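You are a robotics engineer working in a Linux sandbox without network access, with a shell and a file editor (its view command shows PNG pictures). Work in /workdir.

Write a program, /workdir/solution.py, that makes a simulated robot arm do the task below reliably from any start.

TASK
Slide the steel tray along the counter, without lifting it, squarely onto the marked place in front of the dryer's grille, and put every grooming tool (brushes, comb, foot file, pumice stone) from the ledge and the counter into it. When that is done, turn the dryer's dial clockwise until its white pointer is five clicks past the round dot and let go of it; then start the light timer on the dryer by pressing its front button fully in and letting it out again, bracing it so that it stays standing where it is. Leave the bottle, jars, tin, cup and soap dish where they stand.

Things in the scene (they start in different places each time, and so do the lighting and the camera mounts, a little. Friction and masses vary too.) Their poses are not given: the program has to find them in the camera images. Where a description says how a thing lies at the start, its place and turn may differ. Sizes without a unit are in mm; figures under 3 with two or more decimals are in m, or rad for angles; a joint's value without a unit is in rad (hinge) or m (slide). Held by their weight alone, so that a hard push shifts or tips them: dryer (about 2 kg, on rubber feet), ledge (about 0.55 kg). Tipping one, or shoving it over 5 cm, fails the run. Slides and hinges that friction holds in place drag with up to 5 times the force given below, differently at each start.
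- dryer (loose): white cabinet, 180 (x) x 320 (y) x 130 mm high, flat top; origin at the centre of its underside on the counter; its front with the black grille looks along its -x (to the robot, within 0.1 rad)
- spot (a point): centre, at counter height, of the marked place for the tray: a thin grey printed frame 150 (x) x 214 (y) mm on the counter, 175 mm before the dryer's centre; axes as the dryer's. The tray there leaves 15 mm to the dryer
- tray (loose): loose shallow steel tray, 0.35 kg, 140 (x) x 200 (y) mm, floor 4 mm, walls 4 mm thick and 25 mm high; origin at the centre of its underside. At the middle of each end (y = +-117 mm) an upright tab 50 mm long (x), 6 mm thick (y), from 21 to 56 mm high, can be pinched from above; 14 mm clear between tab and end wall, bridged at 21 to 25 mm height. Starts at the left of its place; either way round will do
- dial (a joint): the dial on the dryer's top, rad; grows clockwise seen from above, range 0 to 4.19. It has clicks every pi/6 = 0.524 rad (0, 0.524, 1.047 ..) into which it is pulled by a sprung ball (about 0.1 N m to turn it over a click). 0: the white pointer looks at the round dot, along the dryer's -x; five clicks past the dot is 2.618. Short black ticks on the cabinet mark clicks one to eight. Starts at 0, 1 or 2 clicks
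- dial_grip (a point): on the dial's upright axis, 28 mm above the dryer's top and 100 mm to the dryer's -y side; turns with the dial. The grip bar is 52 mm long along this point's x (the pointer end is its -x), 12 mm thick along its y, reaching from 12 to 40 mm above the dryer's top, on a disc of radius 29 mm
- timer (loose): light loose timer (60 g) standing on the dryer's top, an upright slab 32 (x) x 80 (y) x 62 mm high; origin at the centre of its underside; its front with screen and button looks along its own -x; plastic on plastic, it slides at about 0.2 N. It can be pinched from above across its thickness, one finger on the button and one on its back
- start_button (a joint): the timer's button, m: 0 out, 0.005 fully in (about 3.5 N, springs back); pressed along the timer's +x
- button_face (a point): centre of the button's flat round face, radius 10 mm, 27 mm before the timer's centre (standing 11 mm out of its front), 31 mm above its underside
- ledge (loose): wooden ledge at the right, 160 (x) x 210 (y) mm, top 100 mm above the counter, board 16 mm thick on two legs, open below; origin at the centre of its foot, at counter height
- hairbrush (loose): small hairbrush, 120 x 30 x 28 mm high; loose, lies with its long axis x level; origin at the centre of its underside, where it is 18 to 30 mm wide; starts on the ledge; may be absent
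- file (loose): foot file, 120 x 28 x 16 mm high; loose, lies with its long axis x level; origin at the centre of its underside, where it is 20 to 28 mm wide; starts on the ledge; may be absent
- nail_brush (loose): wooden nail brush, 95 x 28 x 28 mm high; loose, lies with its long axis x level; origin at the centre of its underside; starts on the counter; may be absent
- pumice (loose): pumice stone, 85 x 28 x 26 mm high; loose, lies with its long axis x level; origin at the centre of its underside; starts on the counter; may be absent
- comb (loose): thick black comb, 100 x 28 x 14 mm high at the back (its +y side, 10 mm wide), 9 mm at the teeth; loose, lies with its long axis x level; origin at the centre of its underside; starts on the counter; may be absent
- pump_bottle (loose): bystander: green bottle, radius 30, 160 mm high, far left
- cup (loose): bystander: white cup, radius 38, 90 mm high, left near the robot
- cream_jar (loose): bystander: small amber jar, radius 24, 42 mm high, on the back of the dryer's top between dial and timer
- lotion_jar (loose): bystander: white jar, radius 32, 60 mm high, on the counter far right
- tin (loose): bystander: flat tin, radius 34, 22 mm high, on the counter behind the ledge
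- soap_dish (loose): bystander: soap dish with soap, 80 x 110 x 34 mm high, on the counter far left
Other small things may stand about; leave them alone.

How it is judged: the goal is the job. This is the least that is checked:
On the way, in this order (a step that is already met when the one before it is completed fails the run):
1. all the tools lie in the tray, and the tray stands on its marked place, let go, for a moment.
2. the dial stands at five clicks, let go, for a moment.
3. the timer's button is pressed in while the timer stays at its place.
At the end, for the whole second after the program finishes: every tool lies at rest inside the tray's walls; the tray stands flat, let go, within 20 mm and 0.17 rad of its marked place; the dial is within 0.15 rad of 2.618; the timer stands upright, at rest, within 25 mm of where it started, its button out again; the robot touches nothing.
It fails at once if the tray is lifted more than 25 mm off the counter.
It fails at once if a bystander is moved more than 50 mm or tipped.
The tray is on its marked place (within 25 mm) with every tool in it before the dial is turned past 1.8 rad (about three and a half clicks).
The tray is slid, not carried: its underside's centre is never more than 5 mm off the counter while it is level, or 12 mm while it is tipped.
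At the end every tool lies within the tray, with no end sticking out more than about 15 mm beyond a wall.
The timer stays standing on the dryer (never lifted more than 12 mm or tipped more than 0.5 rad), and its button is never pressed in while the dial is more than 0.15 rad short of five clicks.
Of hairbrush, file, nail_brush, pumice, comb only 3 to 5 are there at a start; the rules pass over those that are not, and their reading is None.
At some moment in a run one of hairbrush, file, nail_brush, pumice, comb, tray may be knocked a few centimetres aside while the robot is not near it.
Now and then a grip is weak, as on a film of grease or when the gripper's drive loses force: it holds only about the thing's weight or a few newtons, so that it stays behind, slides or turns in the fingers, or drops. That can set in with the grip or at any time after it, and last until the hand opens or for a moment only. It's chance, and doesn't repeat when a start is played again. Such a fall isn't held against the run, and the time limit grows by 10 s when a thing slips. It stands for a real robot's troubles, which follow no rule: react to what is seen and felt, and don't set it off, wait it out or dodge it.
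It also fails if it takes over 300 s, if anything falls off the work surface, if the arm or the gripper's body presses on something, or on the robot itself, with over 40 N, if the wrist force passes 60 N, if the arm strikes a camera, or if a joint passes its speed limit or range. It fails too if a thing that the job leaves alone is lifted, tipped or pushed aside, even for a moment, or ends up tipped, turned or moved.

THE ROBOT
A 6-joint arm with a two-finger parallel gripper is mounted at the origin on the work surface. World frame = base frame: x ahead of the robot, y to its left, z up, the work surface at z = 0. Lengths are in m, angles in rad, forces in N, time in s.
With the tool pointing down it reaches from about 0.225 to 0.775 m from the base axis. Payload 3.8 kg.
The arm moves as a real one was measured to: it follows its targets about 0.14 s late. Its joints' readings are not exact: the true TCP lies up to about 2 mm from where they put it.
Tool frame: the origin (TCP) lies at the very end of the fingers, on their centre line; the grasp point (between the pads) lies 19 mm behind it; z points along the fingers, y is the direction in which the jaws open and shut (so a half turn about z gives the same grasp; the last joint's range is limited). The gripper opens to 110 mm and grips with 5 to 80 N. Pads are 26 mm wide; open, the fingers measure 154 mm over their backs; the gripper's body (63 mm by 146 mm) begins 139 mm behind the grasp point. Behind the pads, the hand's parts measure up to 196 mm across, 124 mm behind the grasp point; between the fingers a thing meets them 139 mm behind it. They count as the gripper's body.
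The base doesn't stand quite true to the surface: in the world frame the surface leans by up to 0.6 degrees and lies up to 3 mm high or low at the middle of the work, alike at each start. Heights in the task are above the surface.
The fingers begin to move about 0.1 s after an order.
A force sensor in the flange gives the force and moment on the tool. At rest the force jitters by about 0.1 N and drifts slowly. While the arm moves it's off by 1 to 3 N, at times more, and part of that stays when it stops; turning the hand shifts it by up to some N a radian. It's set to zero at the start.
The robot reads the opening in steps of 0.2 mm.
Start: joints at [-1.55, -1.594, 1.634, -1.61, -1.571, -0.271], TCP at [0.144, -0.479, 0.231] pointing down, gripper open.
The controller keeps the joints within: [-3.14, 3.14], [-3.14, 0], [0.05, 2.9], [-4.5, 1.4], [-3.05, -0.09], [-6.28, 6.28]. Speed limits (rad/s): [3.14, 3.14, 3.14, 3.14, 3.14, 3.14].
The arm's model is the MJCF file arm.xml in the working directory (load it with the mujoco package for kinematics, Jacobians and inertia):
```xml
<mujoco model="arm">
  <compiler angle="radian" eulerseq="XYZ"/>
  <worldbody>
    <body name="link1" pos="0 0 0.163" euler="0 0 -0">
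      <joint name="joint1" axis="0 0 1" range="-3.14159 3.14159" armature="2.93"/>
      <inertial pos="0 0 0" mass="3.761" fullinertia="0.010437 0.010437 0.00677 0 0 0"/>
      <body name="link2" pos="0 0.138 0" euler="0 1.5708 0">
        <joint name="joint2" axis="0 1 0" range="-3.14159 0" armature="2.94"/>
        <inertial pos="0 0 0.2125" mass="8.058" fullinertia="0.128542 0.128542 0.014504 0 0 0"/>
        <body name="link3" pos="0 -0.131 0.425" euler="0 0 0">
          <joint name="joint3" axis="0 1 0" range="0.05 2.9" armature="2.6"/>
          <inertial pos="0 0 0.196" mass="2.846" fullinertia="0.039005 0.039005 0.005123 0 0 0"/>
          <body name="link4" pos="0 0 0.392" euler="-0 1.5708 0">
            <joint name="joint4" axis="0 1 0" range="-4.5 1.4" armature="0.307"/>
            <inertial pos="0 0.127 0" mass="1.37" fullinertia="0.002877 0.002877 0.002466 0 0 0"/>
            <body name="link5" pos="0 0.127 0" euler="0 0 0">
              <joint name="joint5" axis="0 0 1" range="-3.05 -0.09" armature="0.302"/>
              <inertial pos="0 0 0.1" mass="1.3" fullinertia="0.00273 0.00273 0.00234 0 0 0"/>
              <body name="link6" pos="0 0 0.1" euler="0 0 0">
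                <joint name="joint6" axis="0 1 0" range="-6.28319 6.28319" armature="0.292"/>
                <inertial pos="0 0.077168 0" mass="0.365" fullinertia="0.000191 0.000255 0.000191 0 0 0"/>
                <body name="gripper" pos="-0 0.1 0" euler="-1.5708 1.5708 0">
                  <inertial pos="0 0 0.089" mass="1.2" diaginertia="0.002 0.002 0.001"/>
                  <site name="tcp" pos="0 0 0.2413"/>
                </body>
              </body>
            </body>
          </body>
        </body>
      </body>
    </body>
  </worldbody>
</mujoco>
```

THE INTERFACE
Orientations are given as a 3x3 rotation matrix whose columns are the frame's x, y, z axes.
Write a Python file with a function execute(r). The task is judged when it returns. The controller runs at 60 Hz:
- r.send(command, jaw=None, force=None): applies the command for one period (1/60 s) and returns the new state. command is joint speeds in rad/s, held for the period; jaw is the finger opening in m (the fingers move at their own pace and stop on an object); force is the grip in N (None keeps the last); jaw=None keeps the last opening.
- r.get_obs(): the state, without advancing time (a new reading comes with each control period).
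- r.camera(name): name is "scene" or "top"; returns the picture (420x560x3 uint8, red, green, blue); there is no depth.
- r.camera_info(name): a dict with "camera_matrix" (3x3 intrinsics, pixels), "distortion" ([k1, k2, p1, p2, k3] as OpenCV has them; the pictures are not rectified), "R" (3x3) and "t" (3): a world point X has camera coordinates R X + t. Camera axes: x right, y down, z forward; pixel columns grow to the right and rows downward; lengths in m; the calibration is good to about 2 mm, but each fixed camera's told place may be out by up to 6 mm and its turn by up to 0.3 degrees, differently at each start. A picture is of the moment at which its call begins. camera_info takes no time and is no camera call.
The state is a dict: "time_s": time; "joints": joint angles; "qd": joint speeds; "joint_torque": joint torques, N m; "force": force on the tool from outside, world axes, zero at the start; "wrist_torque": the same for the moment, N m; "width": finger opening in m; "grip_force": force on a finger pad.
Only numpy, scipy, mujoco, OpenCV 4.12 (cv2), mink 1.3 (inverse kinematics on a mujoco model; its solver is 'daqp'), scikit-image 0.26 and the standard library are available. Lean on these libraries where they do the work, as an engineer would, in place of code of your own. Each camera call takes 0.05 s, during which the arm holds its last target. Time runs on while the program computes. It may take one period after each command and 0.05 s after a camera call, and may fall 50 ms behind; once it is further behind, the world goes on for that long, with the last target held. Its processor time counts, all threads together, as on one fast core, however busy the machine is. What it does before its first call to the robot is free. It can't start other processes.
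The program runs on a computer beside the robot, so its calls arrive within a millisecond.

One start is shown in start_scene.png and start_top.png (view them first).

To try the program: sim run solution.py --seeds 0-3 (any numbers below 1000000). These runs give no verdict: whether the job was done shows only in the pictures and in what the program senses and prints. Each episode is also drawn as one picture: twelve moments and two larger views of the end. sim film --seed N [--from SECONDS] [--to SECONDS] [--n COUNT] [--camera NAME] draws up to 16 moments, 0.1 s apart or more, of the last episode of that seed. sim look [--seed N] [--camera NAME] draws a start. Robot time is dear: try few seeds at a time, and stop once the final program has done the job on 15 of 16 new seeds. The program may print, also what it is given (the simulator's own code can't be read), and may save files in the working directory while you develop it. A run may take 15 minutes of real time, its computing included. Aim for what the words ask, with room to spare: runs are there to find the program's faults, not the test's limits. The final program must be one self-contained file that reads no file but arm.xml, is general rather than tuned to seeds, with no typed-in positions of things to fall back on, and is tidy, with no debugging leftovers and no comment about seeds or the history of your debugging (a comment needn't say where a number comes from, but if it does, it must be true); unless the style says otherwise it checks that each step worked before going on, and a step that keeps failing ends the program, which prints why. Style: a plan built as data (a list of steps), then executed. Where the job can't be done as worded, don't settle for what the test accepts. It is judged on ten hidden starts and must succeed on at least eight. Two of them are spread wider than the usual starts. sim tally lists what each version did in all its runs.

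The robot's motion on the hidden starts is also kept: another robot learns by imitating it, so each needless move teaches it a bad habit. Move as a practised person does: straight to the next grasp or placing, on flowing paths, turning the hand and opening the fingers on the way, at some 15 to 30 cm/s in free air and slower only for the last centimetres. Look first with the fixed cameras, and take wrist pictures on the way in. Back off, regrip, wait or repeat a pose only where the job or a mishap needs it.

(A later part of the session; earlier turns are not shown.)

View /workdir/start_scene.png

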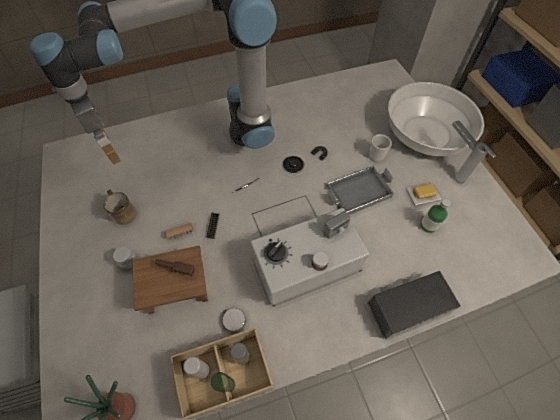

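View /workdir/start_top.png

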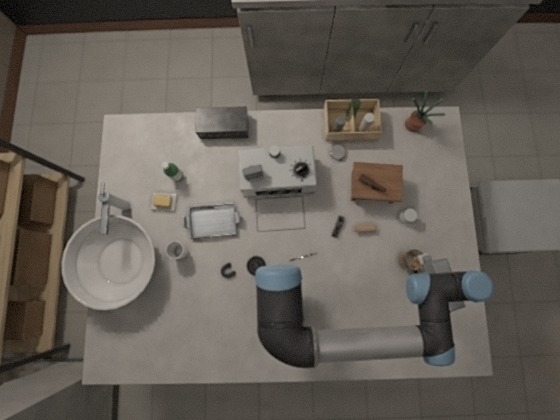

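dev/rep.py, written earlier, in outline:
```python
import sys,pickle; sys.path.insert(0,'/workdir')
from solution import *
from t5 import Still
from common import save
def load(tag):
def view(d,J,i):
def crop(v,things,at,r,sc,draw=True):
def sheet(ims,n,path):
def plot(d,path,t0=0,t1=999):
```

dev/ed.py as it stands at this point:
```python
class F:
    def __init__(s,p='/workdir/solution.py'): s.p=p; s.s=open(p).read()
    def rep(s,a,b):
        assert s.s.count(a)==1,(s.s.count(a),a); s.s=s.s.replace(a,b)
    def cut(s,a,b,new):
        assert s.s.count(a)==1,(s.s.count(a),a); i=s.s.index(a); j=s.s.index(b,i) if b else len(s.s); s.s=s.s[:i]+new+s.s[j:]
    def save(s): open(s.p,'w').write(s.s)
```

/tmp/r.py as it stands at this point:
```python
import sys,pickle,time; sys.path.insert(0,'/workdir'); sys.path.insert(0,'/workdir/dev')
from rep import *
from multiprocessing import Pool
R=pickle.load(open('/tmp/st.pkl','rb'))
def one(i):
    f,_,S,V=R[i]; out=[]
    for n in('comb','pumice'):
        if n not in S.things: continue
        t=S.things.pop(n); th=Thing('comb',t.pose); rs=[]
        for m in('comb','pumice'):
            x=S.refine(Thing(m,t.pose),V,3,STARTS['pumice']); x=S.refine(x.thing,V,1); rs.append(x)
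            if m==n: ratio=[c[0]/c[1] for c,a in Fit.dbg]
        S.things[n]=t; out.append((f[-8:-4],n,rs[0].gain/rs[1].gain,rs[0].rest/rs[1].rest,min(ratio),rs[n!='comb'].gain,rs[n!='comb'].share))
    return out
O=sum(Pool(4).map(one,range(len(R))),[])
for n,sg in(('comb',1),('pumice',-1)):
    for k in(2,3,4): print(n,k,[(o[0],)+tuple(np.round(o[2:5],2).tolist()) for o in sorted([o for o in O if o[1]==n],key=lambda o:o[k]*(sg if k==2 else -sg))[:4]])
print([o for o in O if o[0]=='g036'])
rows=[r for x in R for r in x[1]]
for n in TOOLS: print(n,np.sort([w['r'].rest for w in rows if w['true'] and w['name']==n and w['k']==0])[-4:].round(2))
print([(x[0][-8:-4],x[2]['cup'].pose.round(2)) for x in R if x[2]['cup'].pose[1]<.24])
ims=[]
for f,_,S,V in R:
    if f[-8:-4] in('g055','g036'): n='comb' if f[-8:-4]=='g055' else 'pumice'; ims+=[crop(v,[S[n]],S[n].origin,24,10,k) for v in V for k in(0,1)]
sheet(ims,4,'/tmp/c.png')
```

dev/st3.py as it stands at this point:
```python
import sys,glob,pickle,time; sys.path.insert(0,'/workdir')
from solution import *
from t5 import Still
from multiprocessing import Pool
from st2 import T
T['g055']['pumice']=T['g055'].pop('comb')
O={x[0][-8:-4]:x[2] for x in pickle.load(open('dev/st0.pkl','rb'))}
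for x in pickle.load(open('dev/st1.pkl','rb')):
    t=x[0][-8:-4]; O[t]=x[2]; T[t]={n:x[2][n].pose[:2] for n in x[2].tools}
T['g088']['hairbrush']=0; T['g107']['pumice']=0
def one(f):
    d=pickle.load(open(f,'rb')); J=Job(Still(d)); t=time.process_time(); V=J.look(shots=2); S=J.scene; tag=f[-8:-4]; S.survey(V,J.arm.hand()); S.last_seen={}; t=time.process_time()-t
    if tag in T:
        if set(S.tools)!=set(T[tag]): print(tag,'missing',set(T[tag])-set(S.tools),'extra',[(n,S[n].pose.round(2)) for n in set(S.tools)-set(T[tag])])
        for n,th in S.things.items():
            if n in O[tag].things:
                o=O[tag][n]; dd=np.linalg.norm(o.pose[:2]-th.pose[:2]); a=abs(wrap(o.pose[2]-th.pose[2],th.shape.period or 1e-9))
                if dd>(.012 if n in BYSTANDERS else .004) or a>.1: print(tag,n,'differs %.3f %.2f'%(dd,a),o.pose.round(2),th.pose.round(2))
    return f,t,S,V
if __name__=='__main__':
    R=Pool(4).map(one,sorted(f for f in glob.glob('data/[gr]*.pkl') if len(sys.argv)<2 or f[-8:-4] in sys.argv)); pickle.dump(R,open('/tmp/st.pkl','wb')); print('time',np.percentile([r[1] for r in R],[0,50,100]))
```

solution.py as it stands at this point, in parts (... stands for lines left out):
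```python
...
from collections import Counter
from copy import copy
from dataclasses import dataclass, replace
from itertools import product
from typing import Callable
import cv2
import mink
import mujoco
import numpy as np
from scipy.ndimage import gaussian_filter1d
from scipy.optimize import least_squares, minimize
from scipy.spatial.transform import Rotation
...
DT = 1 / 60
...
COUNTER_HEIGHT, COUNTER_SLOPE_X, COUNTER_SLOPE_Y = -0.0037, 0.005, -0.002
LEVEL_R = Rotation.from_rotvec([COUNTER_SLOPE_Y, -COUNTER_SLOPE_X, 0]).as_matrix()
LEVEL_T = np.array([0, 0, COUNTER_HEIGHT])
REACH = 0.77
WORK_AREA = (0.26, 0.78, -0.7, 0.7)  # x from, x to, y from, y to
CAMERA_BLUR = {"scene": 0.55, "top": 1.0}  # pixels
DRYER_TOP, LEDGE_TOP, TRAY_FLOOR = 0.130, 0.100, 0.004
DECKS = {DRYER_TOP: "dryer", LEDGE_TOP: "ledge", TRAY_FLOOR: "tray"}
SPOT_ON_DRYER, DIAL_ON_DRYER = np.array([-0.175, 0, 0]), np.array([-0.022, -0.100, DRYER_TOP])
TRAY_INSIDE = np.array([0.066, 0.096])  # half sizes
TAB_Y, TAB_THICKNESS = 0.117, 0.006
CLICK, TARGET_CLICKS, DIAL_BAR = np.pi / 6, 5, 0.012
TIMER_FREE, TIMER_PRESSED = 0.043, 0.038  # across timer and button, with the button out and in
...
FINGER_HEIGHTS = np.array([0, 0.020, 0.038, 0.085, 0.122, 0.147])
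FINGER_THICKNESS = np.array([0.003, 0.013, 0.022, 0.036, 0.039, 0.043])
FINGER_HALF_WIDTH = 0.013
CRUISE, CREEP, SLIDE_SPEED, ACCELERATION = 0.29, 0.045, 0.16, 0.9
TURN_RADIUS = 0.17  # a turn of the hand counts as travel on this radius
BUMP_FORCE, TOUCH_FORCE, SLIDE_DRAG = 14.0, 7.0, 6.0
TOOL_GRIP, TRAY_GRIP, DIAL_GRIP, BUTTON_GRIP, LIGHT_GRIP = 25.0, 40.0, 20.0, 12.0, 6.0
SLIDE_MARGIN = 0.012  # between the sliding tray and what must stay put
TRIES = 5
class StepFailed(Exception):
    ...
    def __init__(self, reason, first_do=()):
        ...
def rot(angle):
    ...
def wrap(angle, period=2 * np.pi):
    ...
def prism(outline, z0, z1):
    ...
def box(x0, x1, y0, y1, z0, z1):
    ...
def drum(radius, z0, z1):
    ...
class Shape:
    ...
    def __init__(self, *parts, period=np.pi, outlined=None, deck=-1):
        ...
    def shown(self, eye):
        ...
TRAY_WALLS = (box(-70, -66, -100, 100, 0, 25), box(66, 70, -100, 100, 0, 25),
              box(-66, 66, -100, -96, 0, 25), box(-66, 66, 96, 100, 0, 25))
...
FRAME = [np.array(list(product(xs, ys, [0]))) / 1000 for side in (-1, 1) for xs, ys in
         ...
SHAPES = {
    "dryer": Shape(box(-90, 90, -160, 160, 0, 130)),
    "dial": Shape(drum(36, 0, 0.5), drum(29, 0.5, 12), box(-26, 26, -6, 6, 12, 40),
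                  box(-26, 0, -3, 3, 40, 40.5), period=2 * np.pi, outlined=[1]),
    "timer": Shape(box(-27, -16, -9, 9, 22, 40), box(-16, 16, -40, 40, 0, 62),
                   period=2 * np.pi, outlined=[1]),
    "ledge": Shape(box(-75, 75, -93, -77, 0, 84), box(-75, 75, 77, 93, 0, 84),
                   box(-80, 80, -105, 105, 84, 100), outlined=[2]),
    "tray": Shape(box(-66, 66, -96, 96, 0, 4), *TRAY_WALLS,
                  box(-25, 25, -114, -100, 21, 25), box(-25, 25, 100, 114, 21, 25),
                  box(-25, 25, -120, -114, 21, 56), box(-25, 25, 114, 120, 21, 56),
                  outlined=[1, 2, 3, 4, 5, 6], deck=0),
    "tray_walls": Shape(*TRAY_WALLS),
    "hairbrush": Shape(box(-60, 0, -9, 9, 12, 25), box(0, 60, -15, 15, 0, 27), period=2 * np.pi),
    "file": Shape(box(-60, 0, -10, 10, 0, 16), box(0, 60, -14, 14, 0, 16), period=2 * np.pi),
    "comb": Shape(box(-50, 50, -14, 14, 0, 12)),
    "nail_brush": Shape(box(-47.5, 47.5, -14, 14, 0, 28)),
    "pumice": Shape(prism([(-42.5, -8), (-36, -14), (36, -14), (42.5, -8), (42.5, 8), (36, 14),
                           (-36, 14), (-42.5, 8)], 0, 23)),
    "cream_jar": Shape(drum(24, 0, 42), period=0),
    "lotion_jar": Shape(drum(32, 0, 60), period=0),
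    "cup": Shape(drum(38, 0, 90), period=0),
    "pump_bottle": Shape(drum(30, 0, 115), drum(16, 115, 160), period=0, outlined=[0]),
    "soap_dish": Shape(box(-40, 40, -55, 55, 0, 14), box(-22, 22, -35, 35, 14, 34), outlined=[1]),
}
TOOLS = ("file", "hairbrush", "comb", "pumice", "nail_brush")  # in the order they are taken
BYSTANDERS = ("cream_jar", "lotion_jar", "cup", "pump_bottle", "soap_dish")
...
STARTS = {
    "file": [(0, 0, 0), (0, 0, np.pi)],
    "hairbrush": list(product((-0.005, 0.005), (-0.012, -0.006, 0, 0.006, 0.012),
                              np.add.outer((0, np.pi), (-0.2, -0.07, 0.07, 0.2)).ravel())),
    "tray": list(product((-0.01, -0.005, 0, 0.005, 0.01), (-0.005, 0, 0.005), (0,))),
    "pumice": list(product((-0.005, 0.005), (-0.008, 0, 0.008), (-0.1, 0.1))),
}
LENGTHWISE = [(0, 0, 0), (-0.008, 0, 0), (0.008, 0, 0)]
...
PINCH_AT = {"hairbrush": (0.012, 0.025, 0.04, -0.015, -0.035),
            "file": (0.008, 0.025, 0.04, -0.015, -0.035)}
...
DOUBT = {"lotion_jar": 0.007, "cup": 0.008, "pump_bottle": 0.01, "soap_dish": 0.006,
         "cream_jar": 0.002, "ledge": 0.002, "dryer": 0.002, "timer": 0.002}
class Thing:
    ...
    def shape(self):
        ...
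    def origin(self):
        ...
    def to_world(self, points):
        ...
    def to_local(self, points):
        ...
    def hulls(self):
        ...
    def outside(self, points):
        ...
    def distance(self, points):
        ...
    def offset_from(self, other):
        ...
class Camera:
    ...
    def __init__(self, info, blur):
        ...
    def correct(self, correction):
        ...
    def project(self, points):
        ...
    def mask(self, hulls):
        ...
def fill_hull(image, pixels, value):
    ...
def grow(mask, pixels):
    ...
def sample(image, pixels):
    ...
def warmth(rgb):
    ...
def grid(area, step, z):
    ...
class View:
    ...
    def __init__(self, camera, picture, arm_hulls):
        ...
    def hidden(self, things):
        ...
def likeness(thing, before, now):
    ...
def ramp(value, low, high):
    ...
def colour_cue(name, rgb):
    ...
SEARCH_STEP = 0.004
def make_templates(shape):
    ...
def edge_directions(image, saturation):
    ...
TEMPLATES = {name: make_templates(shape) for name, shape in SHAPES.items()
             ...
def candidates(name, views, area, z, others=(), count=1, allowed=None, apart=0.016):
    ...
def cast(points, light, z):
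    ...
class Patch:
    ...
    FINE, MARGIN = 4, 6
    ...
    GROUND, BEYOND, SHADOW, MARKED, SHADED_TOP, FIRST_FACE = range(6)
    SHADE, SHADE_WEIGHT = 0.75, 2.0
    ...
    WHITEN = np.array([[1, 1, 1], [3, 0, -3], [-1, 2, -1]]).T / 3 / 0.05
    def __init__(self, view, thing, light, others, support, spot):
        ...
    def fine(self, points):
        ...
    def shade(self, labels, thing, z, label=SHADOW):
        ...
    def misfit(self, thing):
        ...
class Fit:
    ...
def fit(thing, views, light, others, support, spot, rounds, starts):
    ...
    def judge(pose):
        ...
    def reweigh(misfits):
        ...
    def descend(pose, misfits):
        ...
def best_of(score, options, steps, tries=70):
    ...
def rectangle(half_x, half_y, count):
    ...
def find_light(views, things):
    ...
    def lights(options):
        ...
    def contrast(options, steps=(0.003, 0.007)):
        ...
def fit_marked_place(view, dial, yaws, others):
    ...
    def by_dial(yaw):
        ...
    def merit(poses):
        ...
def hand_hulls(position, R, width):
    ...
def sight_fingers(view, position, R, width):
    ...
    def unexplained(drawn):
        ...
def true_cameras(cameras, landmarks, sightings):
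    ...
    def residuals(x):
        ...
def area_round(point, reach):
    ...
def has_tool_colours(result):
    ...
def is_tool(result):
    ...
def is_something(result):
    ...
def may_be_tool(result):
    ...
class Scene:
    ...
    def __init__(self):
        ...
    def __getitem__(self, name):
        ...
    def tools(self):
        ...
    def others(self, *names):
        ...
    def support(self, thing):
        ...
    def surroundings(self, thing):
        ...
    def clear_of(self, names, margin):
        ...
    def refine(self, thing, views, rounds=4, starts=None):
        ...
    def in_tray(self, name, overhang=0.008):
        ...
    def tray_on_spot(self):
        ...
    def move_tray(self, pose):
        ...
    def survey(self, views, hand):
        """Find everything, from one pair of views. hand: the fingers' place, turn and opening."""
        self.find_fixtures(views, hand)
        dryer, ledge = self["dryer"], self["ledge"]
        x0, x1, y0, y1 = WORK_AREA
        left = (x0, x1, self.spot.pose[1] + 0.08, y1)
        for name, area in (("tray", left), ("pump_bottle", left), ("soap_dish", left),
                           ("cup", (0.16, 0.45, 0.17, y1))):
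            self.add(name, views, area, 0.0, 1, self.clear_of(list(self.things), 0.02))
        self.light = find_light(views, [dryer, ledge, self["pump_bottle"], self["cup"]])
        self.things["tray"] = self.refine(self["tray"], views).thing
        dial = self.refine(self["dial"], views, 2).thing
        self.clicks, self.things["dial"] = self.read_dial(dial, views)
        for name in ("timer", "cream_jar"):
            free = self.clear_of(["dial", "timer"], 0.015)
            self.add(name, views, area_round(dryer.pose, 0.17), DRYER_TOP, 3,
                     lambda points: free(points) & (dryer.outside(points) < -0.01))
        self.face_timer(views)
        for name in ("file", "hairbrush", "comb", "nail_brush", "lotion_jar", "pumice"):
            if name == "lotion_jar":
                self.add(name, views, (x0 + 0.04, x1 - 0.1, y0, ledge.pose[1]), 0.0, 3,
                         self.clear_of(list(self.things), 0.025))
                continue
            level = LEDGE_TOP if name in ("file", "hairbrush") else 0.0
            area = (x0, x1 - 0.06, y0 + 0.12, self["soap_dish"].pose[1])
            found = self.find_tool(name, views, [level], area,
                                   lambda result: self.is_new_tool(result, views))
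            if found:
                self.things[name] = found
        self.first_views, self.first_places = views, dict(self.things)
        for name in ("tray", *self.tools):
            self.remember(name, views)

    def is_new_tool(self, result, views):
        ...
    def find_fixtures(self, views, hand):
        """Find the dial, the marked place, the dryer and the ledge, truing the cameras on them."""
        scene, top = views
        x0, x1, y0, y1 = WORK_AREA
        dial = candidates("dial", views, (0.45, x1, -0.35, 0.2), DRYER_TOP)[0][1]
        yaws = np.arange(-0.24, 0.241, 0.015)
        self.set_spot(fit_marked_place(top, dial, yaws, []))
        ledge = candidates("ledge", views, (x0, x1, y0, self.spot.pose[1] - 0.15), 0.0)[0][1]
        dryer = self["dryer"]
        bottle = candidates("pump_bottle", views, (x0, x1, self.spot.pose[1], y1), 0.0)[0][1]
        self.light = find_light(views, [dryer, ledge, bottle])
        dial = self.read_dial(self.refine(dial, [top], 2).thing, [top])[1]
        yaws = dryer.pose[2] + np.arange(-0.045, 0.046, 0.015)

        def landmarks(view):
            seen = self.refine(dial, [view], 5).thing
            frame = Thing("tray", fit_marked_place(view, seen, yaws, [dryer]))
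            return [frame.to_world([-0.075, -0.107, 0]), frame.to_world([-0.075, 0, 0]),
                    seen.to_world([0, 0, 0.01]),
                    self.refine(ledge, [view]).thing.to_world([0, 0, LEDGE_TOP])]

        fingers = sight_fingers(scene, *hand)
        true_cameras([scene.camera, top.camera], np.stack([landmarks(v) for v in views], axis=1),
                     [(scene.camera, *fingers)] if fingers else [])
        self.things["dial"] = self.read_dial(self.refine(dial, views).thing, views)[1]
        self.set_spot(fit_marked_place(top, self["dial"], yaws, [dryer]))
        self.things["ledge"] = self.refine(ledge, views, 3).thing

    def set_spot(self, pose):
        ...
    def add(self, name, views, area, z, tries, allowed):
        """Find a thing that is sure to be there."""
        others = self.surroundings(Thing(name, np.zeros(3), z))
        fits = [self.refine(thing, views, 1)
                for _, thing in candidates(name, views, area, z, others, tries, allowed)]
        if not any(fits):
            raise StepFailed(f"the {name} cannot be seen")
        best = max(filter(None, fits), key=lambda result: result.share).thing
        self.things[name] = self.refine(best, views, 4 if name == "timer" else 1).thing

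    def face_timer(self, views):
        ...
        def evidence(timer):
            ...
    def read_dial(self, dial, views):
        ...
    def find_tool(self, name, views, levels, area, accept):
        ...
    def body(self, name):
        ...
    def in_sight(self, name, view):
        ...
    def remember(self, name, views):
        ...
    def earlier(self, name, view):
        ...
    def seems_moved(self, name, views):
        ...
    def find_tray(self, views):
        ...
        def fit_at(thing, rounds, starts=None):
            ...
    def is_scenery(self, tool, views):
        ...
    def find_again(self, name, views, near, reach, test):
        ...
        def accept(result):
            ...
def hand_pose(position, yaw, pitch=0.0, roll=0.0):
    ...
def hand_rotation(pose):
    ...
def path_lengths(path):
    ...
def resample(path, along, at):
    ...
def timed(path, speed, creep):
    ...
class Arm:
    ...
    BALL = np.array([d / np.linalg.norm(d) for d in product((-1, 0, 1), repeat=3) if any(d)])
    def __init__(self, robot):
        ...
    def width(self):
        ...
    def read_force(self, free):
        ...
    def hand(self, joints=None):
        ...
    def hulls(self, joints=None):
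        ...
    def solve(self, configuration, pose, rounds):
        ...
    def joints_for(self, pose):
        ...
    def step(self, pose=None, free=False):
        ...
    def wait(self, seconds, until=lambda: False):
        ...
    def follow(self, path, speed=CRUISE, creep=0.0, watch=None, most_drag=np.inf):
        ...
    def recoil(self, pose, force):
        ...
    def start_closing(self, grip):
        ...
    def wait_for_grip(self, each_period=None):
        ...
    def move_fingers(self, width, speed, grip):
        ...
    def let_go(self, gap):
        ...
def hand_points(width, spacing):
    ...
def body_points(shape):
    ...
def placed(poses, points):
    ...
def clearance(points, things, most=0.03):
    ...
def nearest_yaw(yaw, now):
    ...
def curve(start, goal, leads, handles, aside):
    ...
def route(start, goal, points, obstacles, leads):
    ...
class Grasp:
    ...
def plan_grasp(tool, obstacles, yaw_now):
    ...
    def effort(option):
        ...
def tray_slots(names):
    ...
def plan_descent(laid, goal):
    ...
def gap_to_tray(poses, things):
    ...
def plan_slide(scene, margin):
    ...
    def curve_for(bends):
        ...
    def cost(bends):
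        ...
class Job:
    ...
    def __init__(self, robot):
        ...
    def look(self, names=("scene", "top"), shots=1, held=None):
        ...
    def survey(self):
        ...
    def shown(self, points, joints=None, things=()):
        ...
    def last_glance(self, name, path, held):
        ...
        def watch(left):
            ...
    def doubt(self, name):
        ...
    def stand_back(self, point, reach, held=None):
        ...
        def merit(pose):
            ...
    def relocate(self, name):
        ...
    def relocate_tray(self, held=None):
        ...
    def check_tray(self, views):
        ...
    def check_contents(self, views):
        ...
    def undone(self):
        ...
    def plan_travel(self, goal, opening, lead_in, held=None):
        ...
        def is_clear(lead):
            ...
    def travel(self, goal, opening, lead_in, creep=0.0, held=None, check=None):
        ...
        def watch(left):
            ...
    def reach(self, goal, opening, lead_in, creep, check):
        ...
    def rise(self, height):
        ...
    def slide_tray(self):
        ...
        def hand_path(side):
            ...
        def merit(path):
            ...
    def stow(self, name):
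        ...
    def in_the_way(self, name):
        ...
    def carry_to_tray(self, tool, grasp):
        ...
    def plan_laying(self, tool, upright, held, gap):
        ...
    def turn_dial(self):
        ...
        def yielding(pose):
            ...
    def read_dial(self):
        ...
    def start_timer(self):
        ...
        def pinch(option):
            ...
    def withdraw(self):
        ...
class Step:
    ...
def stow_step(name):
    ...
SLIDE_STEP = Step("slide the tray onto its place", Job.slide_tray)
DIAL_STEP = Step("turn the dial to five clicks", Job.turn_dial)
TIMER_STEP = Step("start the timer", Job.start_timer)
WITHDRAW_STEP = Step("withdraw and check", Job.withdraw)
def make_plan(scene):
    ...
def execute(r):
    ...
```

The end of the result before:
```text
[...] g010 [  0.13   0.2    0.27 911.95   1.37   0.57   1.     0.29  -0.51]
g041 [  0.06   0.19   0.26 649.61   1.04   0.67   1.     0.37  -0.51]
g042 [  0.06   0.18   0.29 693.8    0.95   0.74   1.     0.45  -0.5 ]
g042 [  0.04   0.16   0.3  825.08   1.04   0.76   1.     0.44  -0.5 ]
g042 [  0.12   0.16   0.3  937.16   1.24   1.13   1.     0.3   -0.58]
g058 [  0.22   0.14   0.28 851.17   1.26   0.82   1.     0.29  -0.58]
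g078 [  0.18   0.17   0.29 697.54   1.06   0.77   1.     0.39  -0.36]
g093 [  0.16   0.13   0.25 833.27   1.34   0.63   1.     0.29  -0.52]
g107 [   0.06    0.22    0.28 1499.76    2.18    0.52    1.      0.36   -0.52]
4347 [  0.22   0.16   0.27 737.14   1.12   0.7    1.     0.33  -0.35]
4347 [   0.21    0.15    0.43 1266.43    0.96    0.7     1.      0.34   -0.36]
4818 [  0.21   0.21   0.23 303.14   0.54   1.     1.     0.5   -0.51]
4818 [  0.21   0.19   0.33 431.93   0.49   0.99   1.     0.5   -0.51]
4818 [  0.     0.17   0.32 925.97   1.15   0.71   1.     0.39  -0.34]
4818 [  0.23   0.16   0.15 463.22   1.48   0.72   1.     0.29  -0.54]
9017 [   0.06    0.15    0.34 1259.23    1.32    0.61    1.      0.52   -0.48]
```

```bash
cd /workdir && export OPENBLAS_NUM_THREADS=1 OMP_NUM_THREADS=1 && cat > dev/dr.py <<'E'
import sys,pickle; sys.path.insert(0,'/workdir')
from rep import *
from multiprocessing import Pool
def edge_merit(V,dryer,others):
    pts,out=rectangle(.09,.16,20); pts=pts+[0,0,.13]
    ims=[]
    for v in V:
        g=cv2.GaussianBlur(v.rgb.mean(-1),(0,0),.6); g[v.hidden(others)>0]=np.nan; ims.append(g)
    def merit(poses):
        tot=0
        for v,g in zip(V,ims):
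            a,b=(sample(g,v.camera.project(np.array([(pts+s*.003*out)@rot(y).T+[x,yy,0] for x,yy,y in poses]))) for s in(-1,1))
            tot+=np.nansum(np.clip(a-b,-.1,.1),1)
        return tot/160
    return merit
def one(x):
    f,_,S,V=x; d=S['dryer']; t=time.process_time()
    r=fit(replace(d,pose=d.pose+[.002,-.002,.02]),V,S.light,[S[n] for n in('dial','timer','cream_jar','tray','ledge')],None,S.spot,5,[(0,0,0)]); t=time.process_time()-t
    m=edge_merit(V,d,[S['dial']])
    def by(y): return np.r_[(S['dial'].origin-rot(y)@DIAL_ON_DRYER)[:2],y]
    P=np.array([by(y) for y in np.arange(-.24,.24,.005)]); b=P[m(P).argmax()]
    b2=best_of(m,P,[.002,.002,.02])
    return np.r_[r.thing.pose-d.pose,b[2]-d.pose[2],b2-d.pose,t]*1000
import time
if __name__=='__main__':
    R=pickle.load(open('/tmp/st.pkl','rb')); A=np.array(Pool(4).map(one,R))
    np.set_printoptions(precision=1,suppress=True,linewidth=200)
    print(np.percentile(A,[0,3,10,50,90,97,100],axis=0))
    for x,a in zip(R,A):
        if x[0][-8:-4]=='9017' or x[2]['tray'].pose[1]-x[2].spot.pose[1]<.125 or abs(a[3])>25: print(x[0][-8:-4],a)
E
python dev/dr.py
```

```text
[[ -7.9  -7.5 -13.6 -15.7  -9.   -6.7 -32.6 197. ]
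 [ -7.5  -6.5  -5.2  -9.9  -7.5  -5.2 -13.1 204.3]
 [ -6.8  -6.1  -1.1  -5.2  -5.9  -3.1  -7.5 210.6]
 [ -4.4   3.5   8.3  12.4  -1.7   1.1   6.3 225.8]
 [  1.3   5.4  18.1  33.9   0.6   6.4  22.1 239.2]
 [  2.4   5.7  20.2  41.4   1.5   8.3  29.6 244.6]
 [  4.    6.3  23.5  88.3   2.5   8.5  41.8 264.2]]
g000 [ -6.7   5.7   3.5  35.1  -7.    8.4  17.  236.5]
g002 [ -7.    1.9  19.7  34.   -3.9   5.5   5.6 233.2]
g006 [ -6.8   6.3  13.2  32.7  -6.6   3.2  40.6 204.9]
g008 [ -6.6   5.1  15.7  29.9  -5.1  -0.8  26.  236.8]
g016 [ -5.    3.2   7.7  43.8  -6.7   7.   -7.3 249.2]
g019 [ -7.9   3.1  20.1  32.3  -4.9   5.   16.4 209. ]
g038 [ -6.4   3.2   5.4  31.7  -1.6   7.5   4.5 234. ]
g043 [ -4.1   0.5  10.1   2.5   0.2   0.1   7.2 239.2]
g044 [ -4.2   4.7   4.8  40.9  -8.3   8.3   0.  225.7]
g045 [ -6.9   4.2  16.3  20.3  -1.3   4.4  17.5 213.7]
g052 [ -5.1   4.7  13.   41.8  -5.4   6.3  17.2 227.3]
g055 [ -6.5   3.5   4.3  35.3  -9.    6.5   3.3 221.3]
g066 [ -5.8   4.5  12.2  18.1  -1.9  -1.3   6.  215.6]
g067 [ -7.5   6.   15.   14.3  -4.    1.9  -0.7 218.5]
g069 [ -7.8   5.    6.8  29.2  -3.6   4.8   9.  203.9]
g071 [  0.8   5.7  23.5  38.6  -3.8   3.9  41.8 231.2]
g077 [ -5.2   3.9   7.2  26.4   0.1   3.3   6.6 222.7]
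g078 [ -5.8   2.8   9.7  29.   -2.2   4.8  10.6 239.4]
g079 [ -6.7   4.6  15.1  29.   -4.2   3.   22.9 216.9]
g085 [ -4.6   4.9  18.4  28.3  -2.1   1.1  34.2 216.7]
g090 [ -5.8   5.2  22.1  25.3  -3.4  -1.   25.2 213.4]
g098 [ -6.4   5.4  11.6  34.   -7.2   8.2   7.3 210. ]
g099 [ -6.2   5.4  20.4  88.3  -8.1   7.2  19.  216.7]
g101 [ -5.9   2.4  12.5  22.   -2.4   5.1   3.8 231.2]
g103 [ -5.7   5.4  16.2  29.6  -3.6   4.8  29.1 225.3]
g106 [ -7.5   5.1  12.5  26.6  -2.8   8.   12.7 226.7]
4623 [ -4.8  -7.5   8.9  33.9  -7.7  -0.5 -16.3 221.7]
4818 [ -6.3   1.6   3.4  46.   -3.    3.6  -5.3 236.4]
5907 [ -6.9   1.7  19.2  33.3  -3.9   4.1   7.  199.6]
6010 [ -6.6   5.7   3.5  35.5  -7.1   8.3  18.4 219.9]
9017 [ -7.4   2.6  17.2  39.3  -5.9   3.6  23.4 226.6]
```

```bash
cd /workdir && export OPENBLAS_NUM_THREADS=1 OMP_NUM_THREADS=1 && cat > dev/tc.py <<'E'
import sys,pickle; sys.path.insert(0,'/workdir')
from rep import *
from multiprocessing import Pool
def one(x):
    f,_,S,V=x; true=S.things.pop('tray'); out=[]; x0,x1,y0,y1=WORK_AREA; dial=S['dial']
    S.things={k:S[k] for k in('dryer','ledge','dial')}
    for sc,t in candidates('tray',V,(x0,x1,dial.pose[1],y1),0.,[],3,lambda p:np.linalg.norm(p[...,:2]-dial.pose[:2]-[0,.1],axis=-1)>.12,apart=.06):
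        r=S.refine(t,V,1); out.append([sc,r.share if r else -9,np.linalg.norm(t.pose[:2]-true.pose[:2])])
    return out
if __name__=='__main__':
    R=pickle.load(open('/tmp/st.pkl','rb')); A=np.array(Pool(4).map(one,R))
    np.set_printoptions(precision=3,suppress=True,linewidth=200)
    print(np.percentile(A.reshape(len(A),-1),[0,3,10,50,90,97,100],axis=0))
    for x,a in zip(R,A):
        if a[0,2]>.007 or a[0,0]<1.25*a[1,0]: print(x[0][-8:-4],a.ravel())
E
python dev/tc.py
```

```text
[[ 0.317  0.376  0.001  0.157 -2.046  0.054  0.135 -1.211  0.054]
 [ 0.357  0.426  0.001  0.168 -1.691  0.086  0.151 -0.587  0.058]
 [ 0.38   0.458  0.001  0.184 -1.016  0.179  0.164 -0.127  0.062]
 [ 0.435  0.555  0.003  0.241 -0.141  0.244  0.187  0.18   0.194]
 [ 0.486  0.655  0.005  0.274  0.203  0.347  0.211  0.431  0.33 ]
 [ 0.512  0.685  0.007  0.283  0.305  0.396  0.229  0.47   0.393]
 [ 0.526  0.705  0.335  0.301  0.5    0.46   0.253  0.565  0.505]]
g010 [0.336 0.455 0.008 0.243 0.275 0.212 0.179 0.471 0.255]
g033 [ 0.317  0.43   0.004  0.261 -0.289  0.252  0.21   0.377  0.317]
g082 [ 0.38   0.376  0.011  0.264 -0.174  0.246  0.172  0.193  0.306]
3229 [ 0.434  0.664  0.008  0.272 -0.735  0.331  0.202  0.256  0.255]
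9017 [0.417 0.589 0.335 0.157 0.315 0.348 0.157 0.268 0.505]
```

```bash
cd /workdir/dev && export OPENBLAS_NUM_THREADS=1 OMP_NUM_THREADS=1 && cp ../solution.py sol_a.py && cat > e20.py <<'E'
from ed import F
f=F()
f.rep('''        for name, area in (("tray", left), ("pump_bottle", left), ("soap_dish", left),
                           ("cup", (0.16, 0.45, 0.17, y1))):
''','''        for name, area in (("pump_bottle", left), ("soap_dish", left),
                           ("cup", (0.12, 0.5, 0.17, y1))):
''')
f.rep('''        self.things["tray"] = self.refine(self["tray"], views).thing
''','''        self.things["tray"] = self.refine(self["tray"], views, 5).thing
''')
f.rep('''(x0 + 0.04, x1 - 0.1, y0, ledge.pose[1]), 0.0, 3,''','''(x0, x1 - 0.1, y0, ledge.pose[1] + 0.05), 0.0, 5,''')
f.rep('''y0 + 0.12, self["soap_dish"].pose[1])''','''y0 + 0.12, self["soap_dish"].pose[1] + 0.03)''')
f.rep('''        """Find the dial, the marked place, the dryer and the ledge, truing the cameras on them."""''',
'''        """Find the dial, tray, marked place, dryer and ledge, and true the cameras on them."""''')
f.rep('''        yaws = np.arange(-0.24, 0.241, 0.015)
        self.set_spot(fit_marked_place(top, dial, yaws, []))
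''','''        tray = candidates("tray", views, (x0, x1, dial.pose[1], y1), 0.0,
                          allowed=lambda points: dial.distance(points) > 0.15)[0][1]
        yaws = np.arange(-0.24, 0.241, 0.015)
        self.set_spot(fit_marked_place(top, dial, yaws, [tray]))
''')
f.rep('fit_marked_place(view, seen, yaws, [dryer])','fit_marked_place(view, seen, yaws, [dryer, tray])')
f.rep('''fit_marked_place(top, self["dial"], yaws, [dryer]))
        self.things["ledge"] = self.refine(ledge, views, 3).thing
''','''fit_marked_place(top, self["dial"], yaws, [dryer, tray]))
        self.things["ledge"] = self.refine(ledge, views, 3).thing
        self.things["tray"] = self.refine(tray, views, 1).thing
''')
f.rep('''        best = max(filter(None, fits), key=lambda result: result.share).thing
        self.things[name] = self.refine(best''','''
        def merit(result):
            """The white jar is told from the tools round it by a top as light as the counter."""
            return result.share + (min(result.lightness, 0.95) if name == "lotion_jar" else 0)

        best = max(filter(None, fits), key=merit).thing
        self.things[name] = self.refine(best''')
f.save()
E
python e20.py; cd ..; python - <<'E'
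s=open('dev/st3.py').read()
s=s.replace("def one(f):","""for x in pickle.load(open('dev/st4.pkl','rb')):
    t=x[0][-8:-4]; O[t]=x[2]; T[t]={n:0 for n in x[2].tools}
T['4818']['pumice']=0
def one(f):""")
open('dev/st3.py','w').write(s)
E
python dev/st3.py
```

```text
g013 tray differs 0.007 0.01 [0.44 0.19 0.08] [0.44 0.2  0.09]
g065 tray differs 0.006 0.00 [0.39 0.2  3.09] [0.39 0.2  3.09]
9017 tray differs 0.335 0.10 [ 0.74  0.3  -0.02] [0.44 0.15 0.08]
g074 tray differs 0.006 0.01 [0.37 0.24 3.09] [0.37 0.24 3.08]
g036 pumice differs 0.030 1.16 [ 0.4  -0.24  0.52] [ 0.4  -0.27  2.5 ]
g050 tray differs 0.004 0.00 [0.42 0.19 0.06] [0.41 0.2  0.06]
4623 tray differs 0.006 0.00 [0.36 0.25 3.04] [0.36 0.25 3.04]
4818 lotion_jar differs 0.207 0.00 [ 0.39 -0.34  0.  ] [ 0.5  -0.51  0.  ]
5740 pumice differs 0.016 0.05 [ 0.38 -0.17 -0.07] [ 0.39 -0.18 -0.12]
time [4.00929639 5.16368396 7.19203583]
```

```bash
cd /workdir && export OPENBLAS_NUM_THREADS=1 OMP_NUM_THREADS=1 && cat > dev/cmp.py <<'E'
import sys,pickle; sys.path.insert(0,'/workdir')
from rep import *
A,B=({x[0][-8:-4]:x for x in pickle.load(open(f,'rb'))} for f in('dev/st4.pkl','/tmp/st.pkl')); ims=[]
for a in sys.argv[1:]:
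    tag,n=a.split(':')
    for R in (A,B):
        _,_,S,V=R[tag]; r=S.refine(S[n],V,0); print(a,S[n].pose.round(4),'%.3f %d'%(r.share,r.gain),S.light.round(2))
        for v in V: ims.append(crop(v,[S[n]],S[n].origin,40,5) if n=='tray' else crop(v,[S[n]],S[n].origin,25,8))
sheet(ims,4,'/tmp/c.png')
E
python dev/cmp.py g013:tray g065:tray g074:tray 4623:tray g036:pumice
```

View /tmp/c.png

```text
g013:tray [0.4417 0.1889 0.08  ] 0.524 4526 [ 0.69 -1.48  1.81]
g013:tray [0.4413 0.1959 0.0865] 0.481 4129 [ 0.7  -1.52  1.85]
g065:tray [0.3866 0.2013 3.0923] 0.583 5584 [ 0.72 -1.33  1.85]
g065:tray [0.3869 0.1951 3.0926] 0.604 5687 [ 0.71 -1.25  1.75]
g074:tray [0.374  0.2409 3.0897] 0.633 8527 [1.35 0.6  1.24]
g074:tray [0.3677 0.2412 3.0789] 0.611 8302 [1.36 0.64 1.26]
4623:tray [0.3604 0.2484 3.0384] 0.668 7832 [ 0.04 -0.91  1.72]
4623:tray [0.361  0.2539 3.039 ] 0.637 7396 [ 0.03 -0.91  1.72]
g036:pumice [ 0.4013 -0.241   0.519 ] 0.441 278 [ 1.54 -0.91  1.79]
g036:pumice [ 0.3994 -0.2714  2.4966] 0.381 281 [ 1.51 -0.89  1.74]
```

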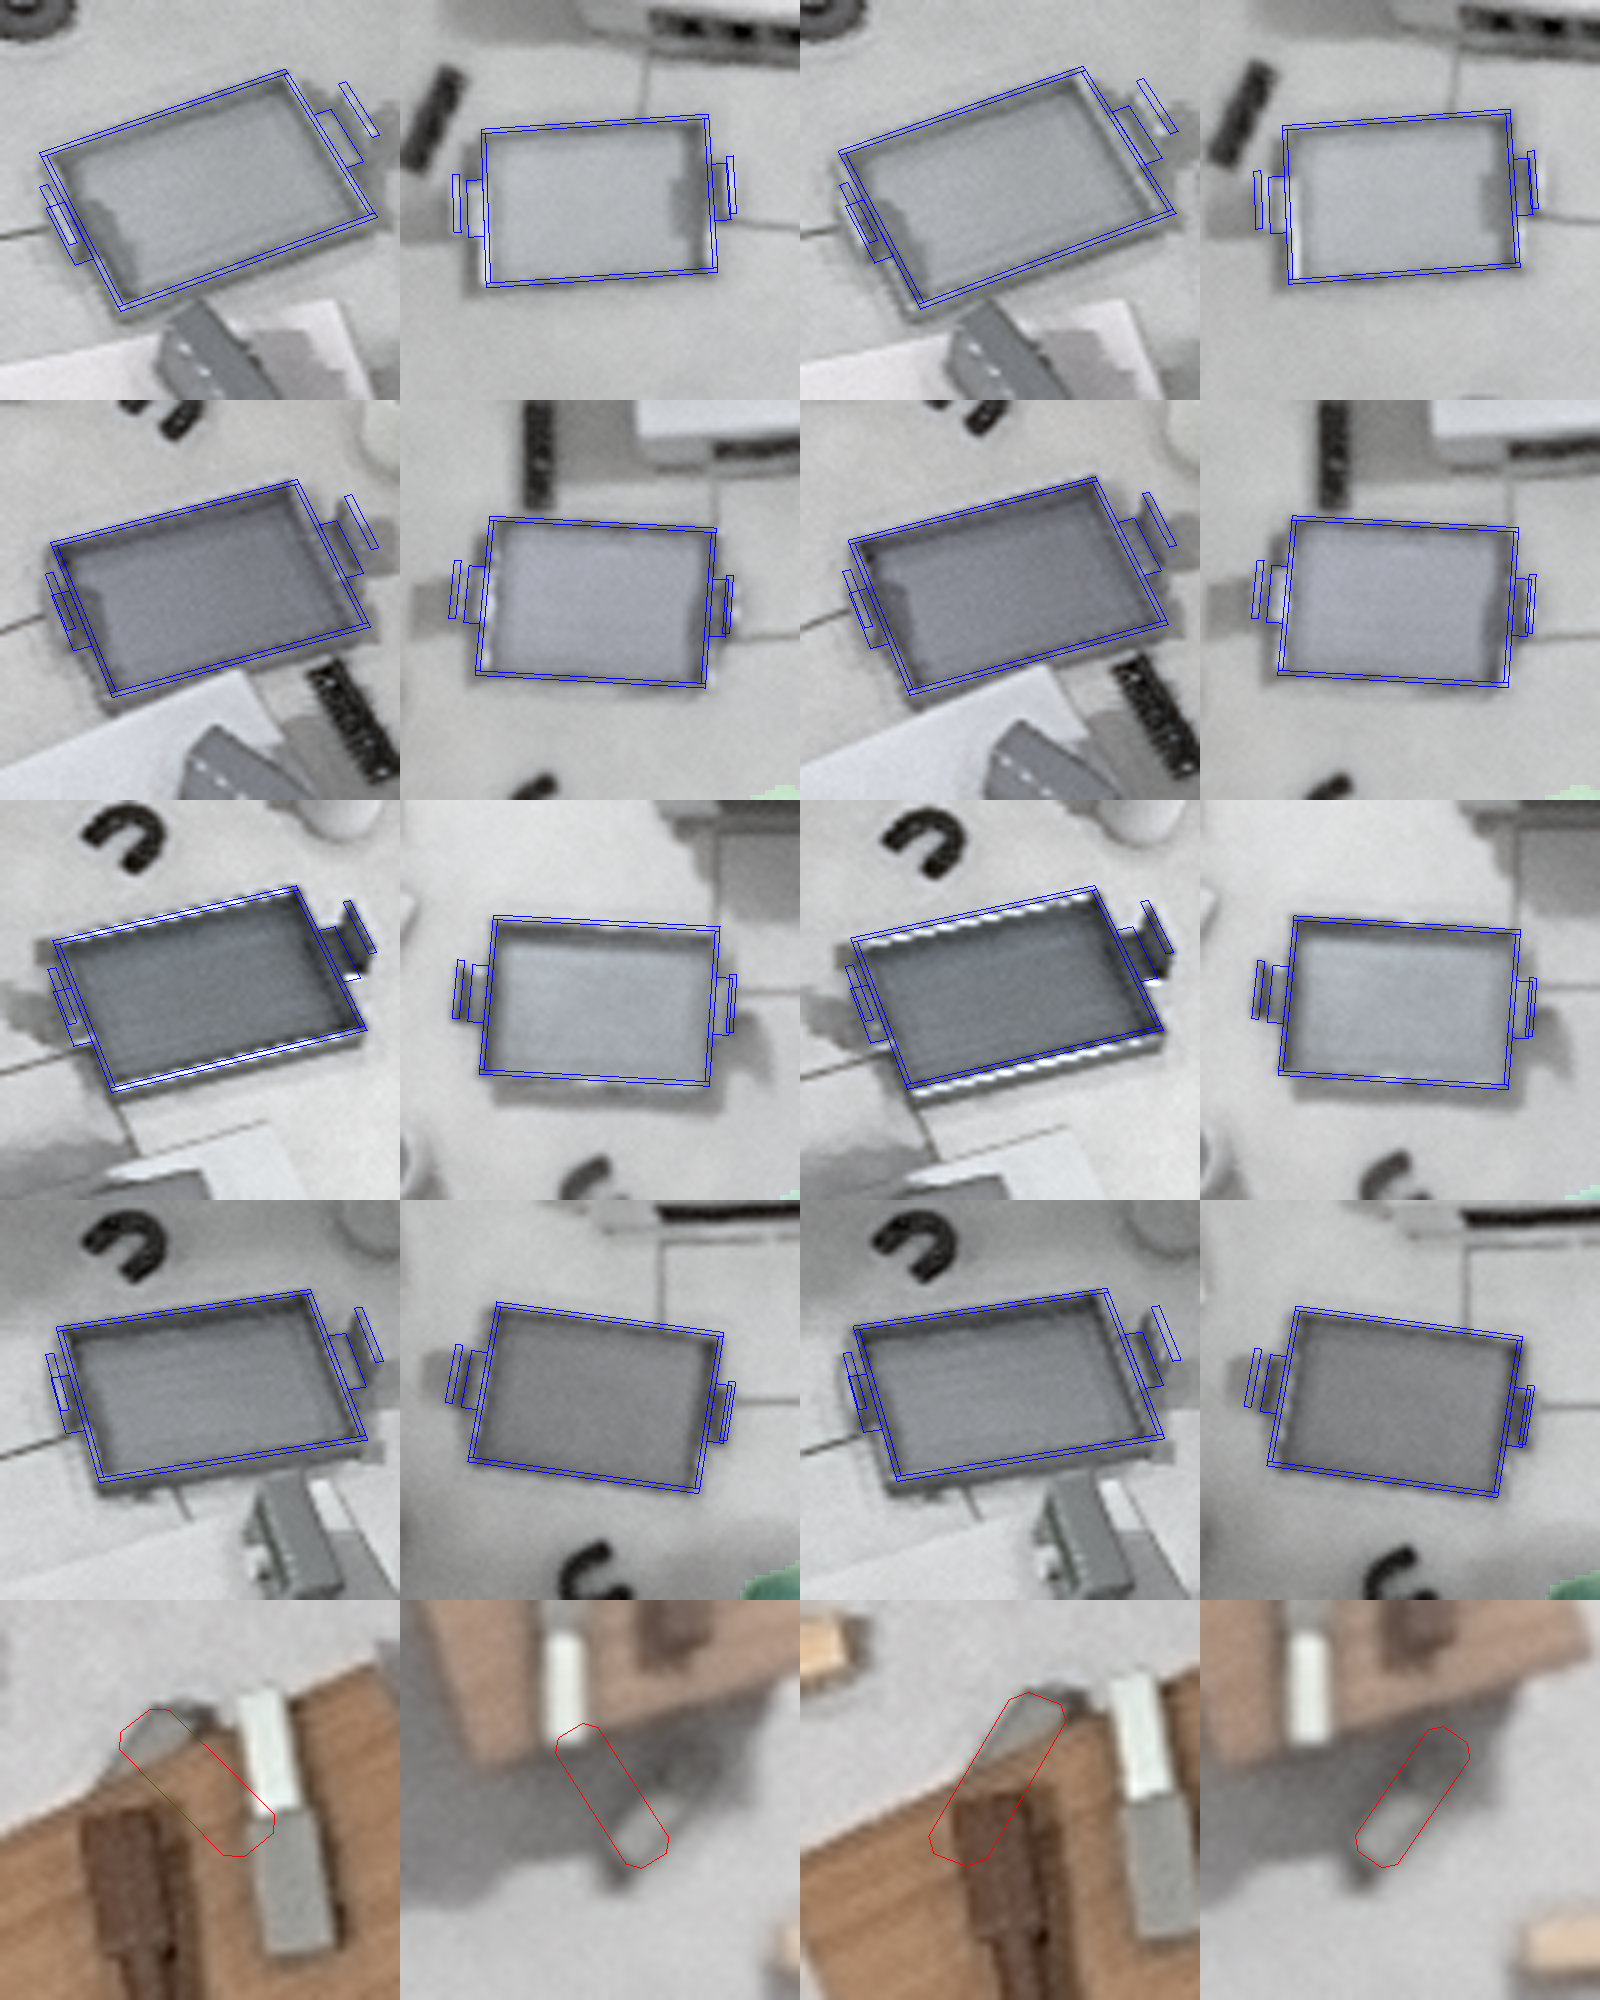

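```bash
cd /workdir/dev && export OPENBLAS_NUM_THREADS=1 OMP_NUM_THREADS=1 && cat > e21.py <<'E'
from ed import F
f=F()
f.rep('''self.refine(self["tray"], views, 5).thing''','''self.refine(self["tray"], views, 3, STARTS["tray"]).thing''')
f.save()
E
python e21.py; cd ..; python dev/st3.py; cat > dev/tq.py <<'E'
import sys,pickle; sys.path.insert(0,'/workdir')
from rep import *
from multiprocessing import Pool
def one(x):
    f,_,S,V=x; t=S['tray']; r0=S.refine(t,V,0)
    rs=[S.refine(t,V,4,[s]) for s in [(0,0,0),(.006,0,0),(-.006,0,0),(0,.006,0),(0,-.006,0)]]; b=max(rs,key=lambda r:r.share)
    return f[-8:-4],r0.share,b.share,b.thing.pose-t.pose
if __name__=='__main__':
    for o in Pool(4).map(one,pickle.load(open('/tmp/st.pkl','rb'))):
        if np.linalg.norm(o[3][:2])>.002: print(o[0],'%.3f %.3f'%o[1:3],(o[3]*1000).round(1))
E
python dev/tq.py; cat dev/grab.py
```

```text
time [4.87989201 5.35809058 7.31132654]
g019 0.570 0.575 [-2.2  0.3 -1.3]
g036 0.682 0.690 [2.2 0.3 5.3]
g039 0.545 0.555 [ 5.3  0.  17.3]
import numpy as np, pickle, time, os
def execute(r):
    d={'obs':r.get_obs()}
    for c in ('scene','top'):
        d[c]=[r.camera(c) for _ in range(4)]
        d[c+'_info']=r.camera_info(c)
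    n=len(os.listdir('/workdir/data'))
    pickle.dump(d,open('/workdir/data/g%03d.pkl'%n,'wb'))
```

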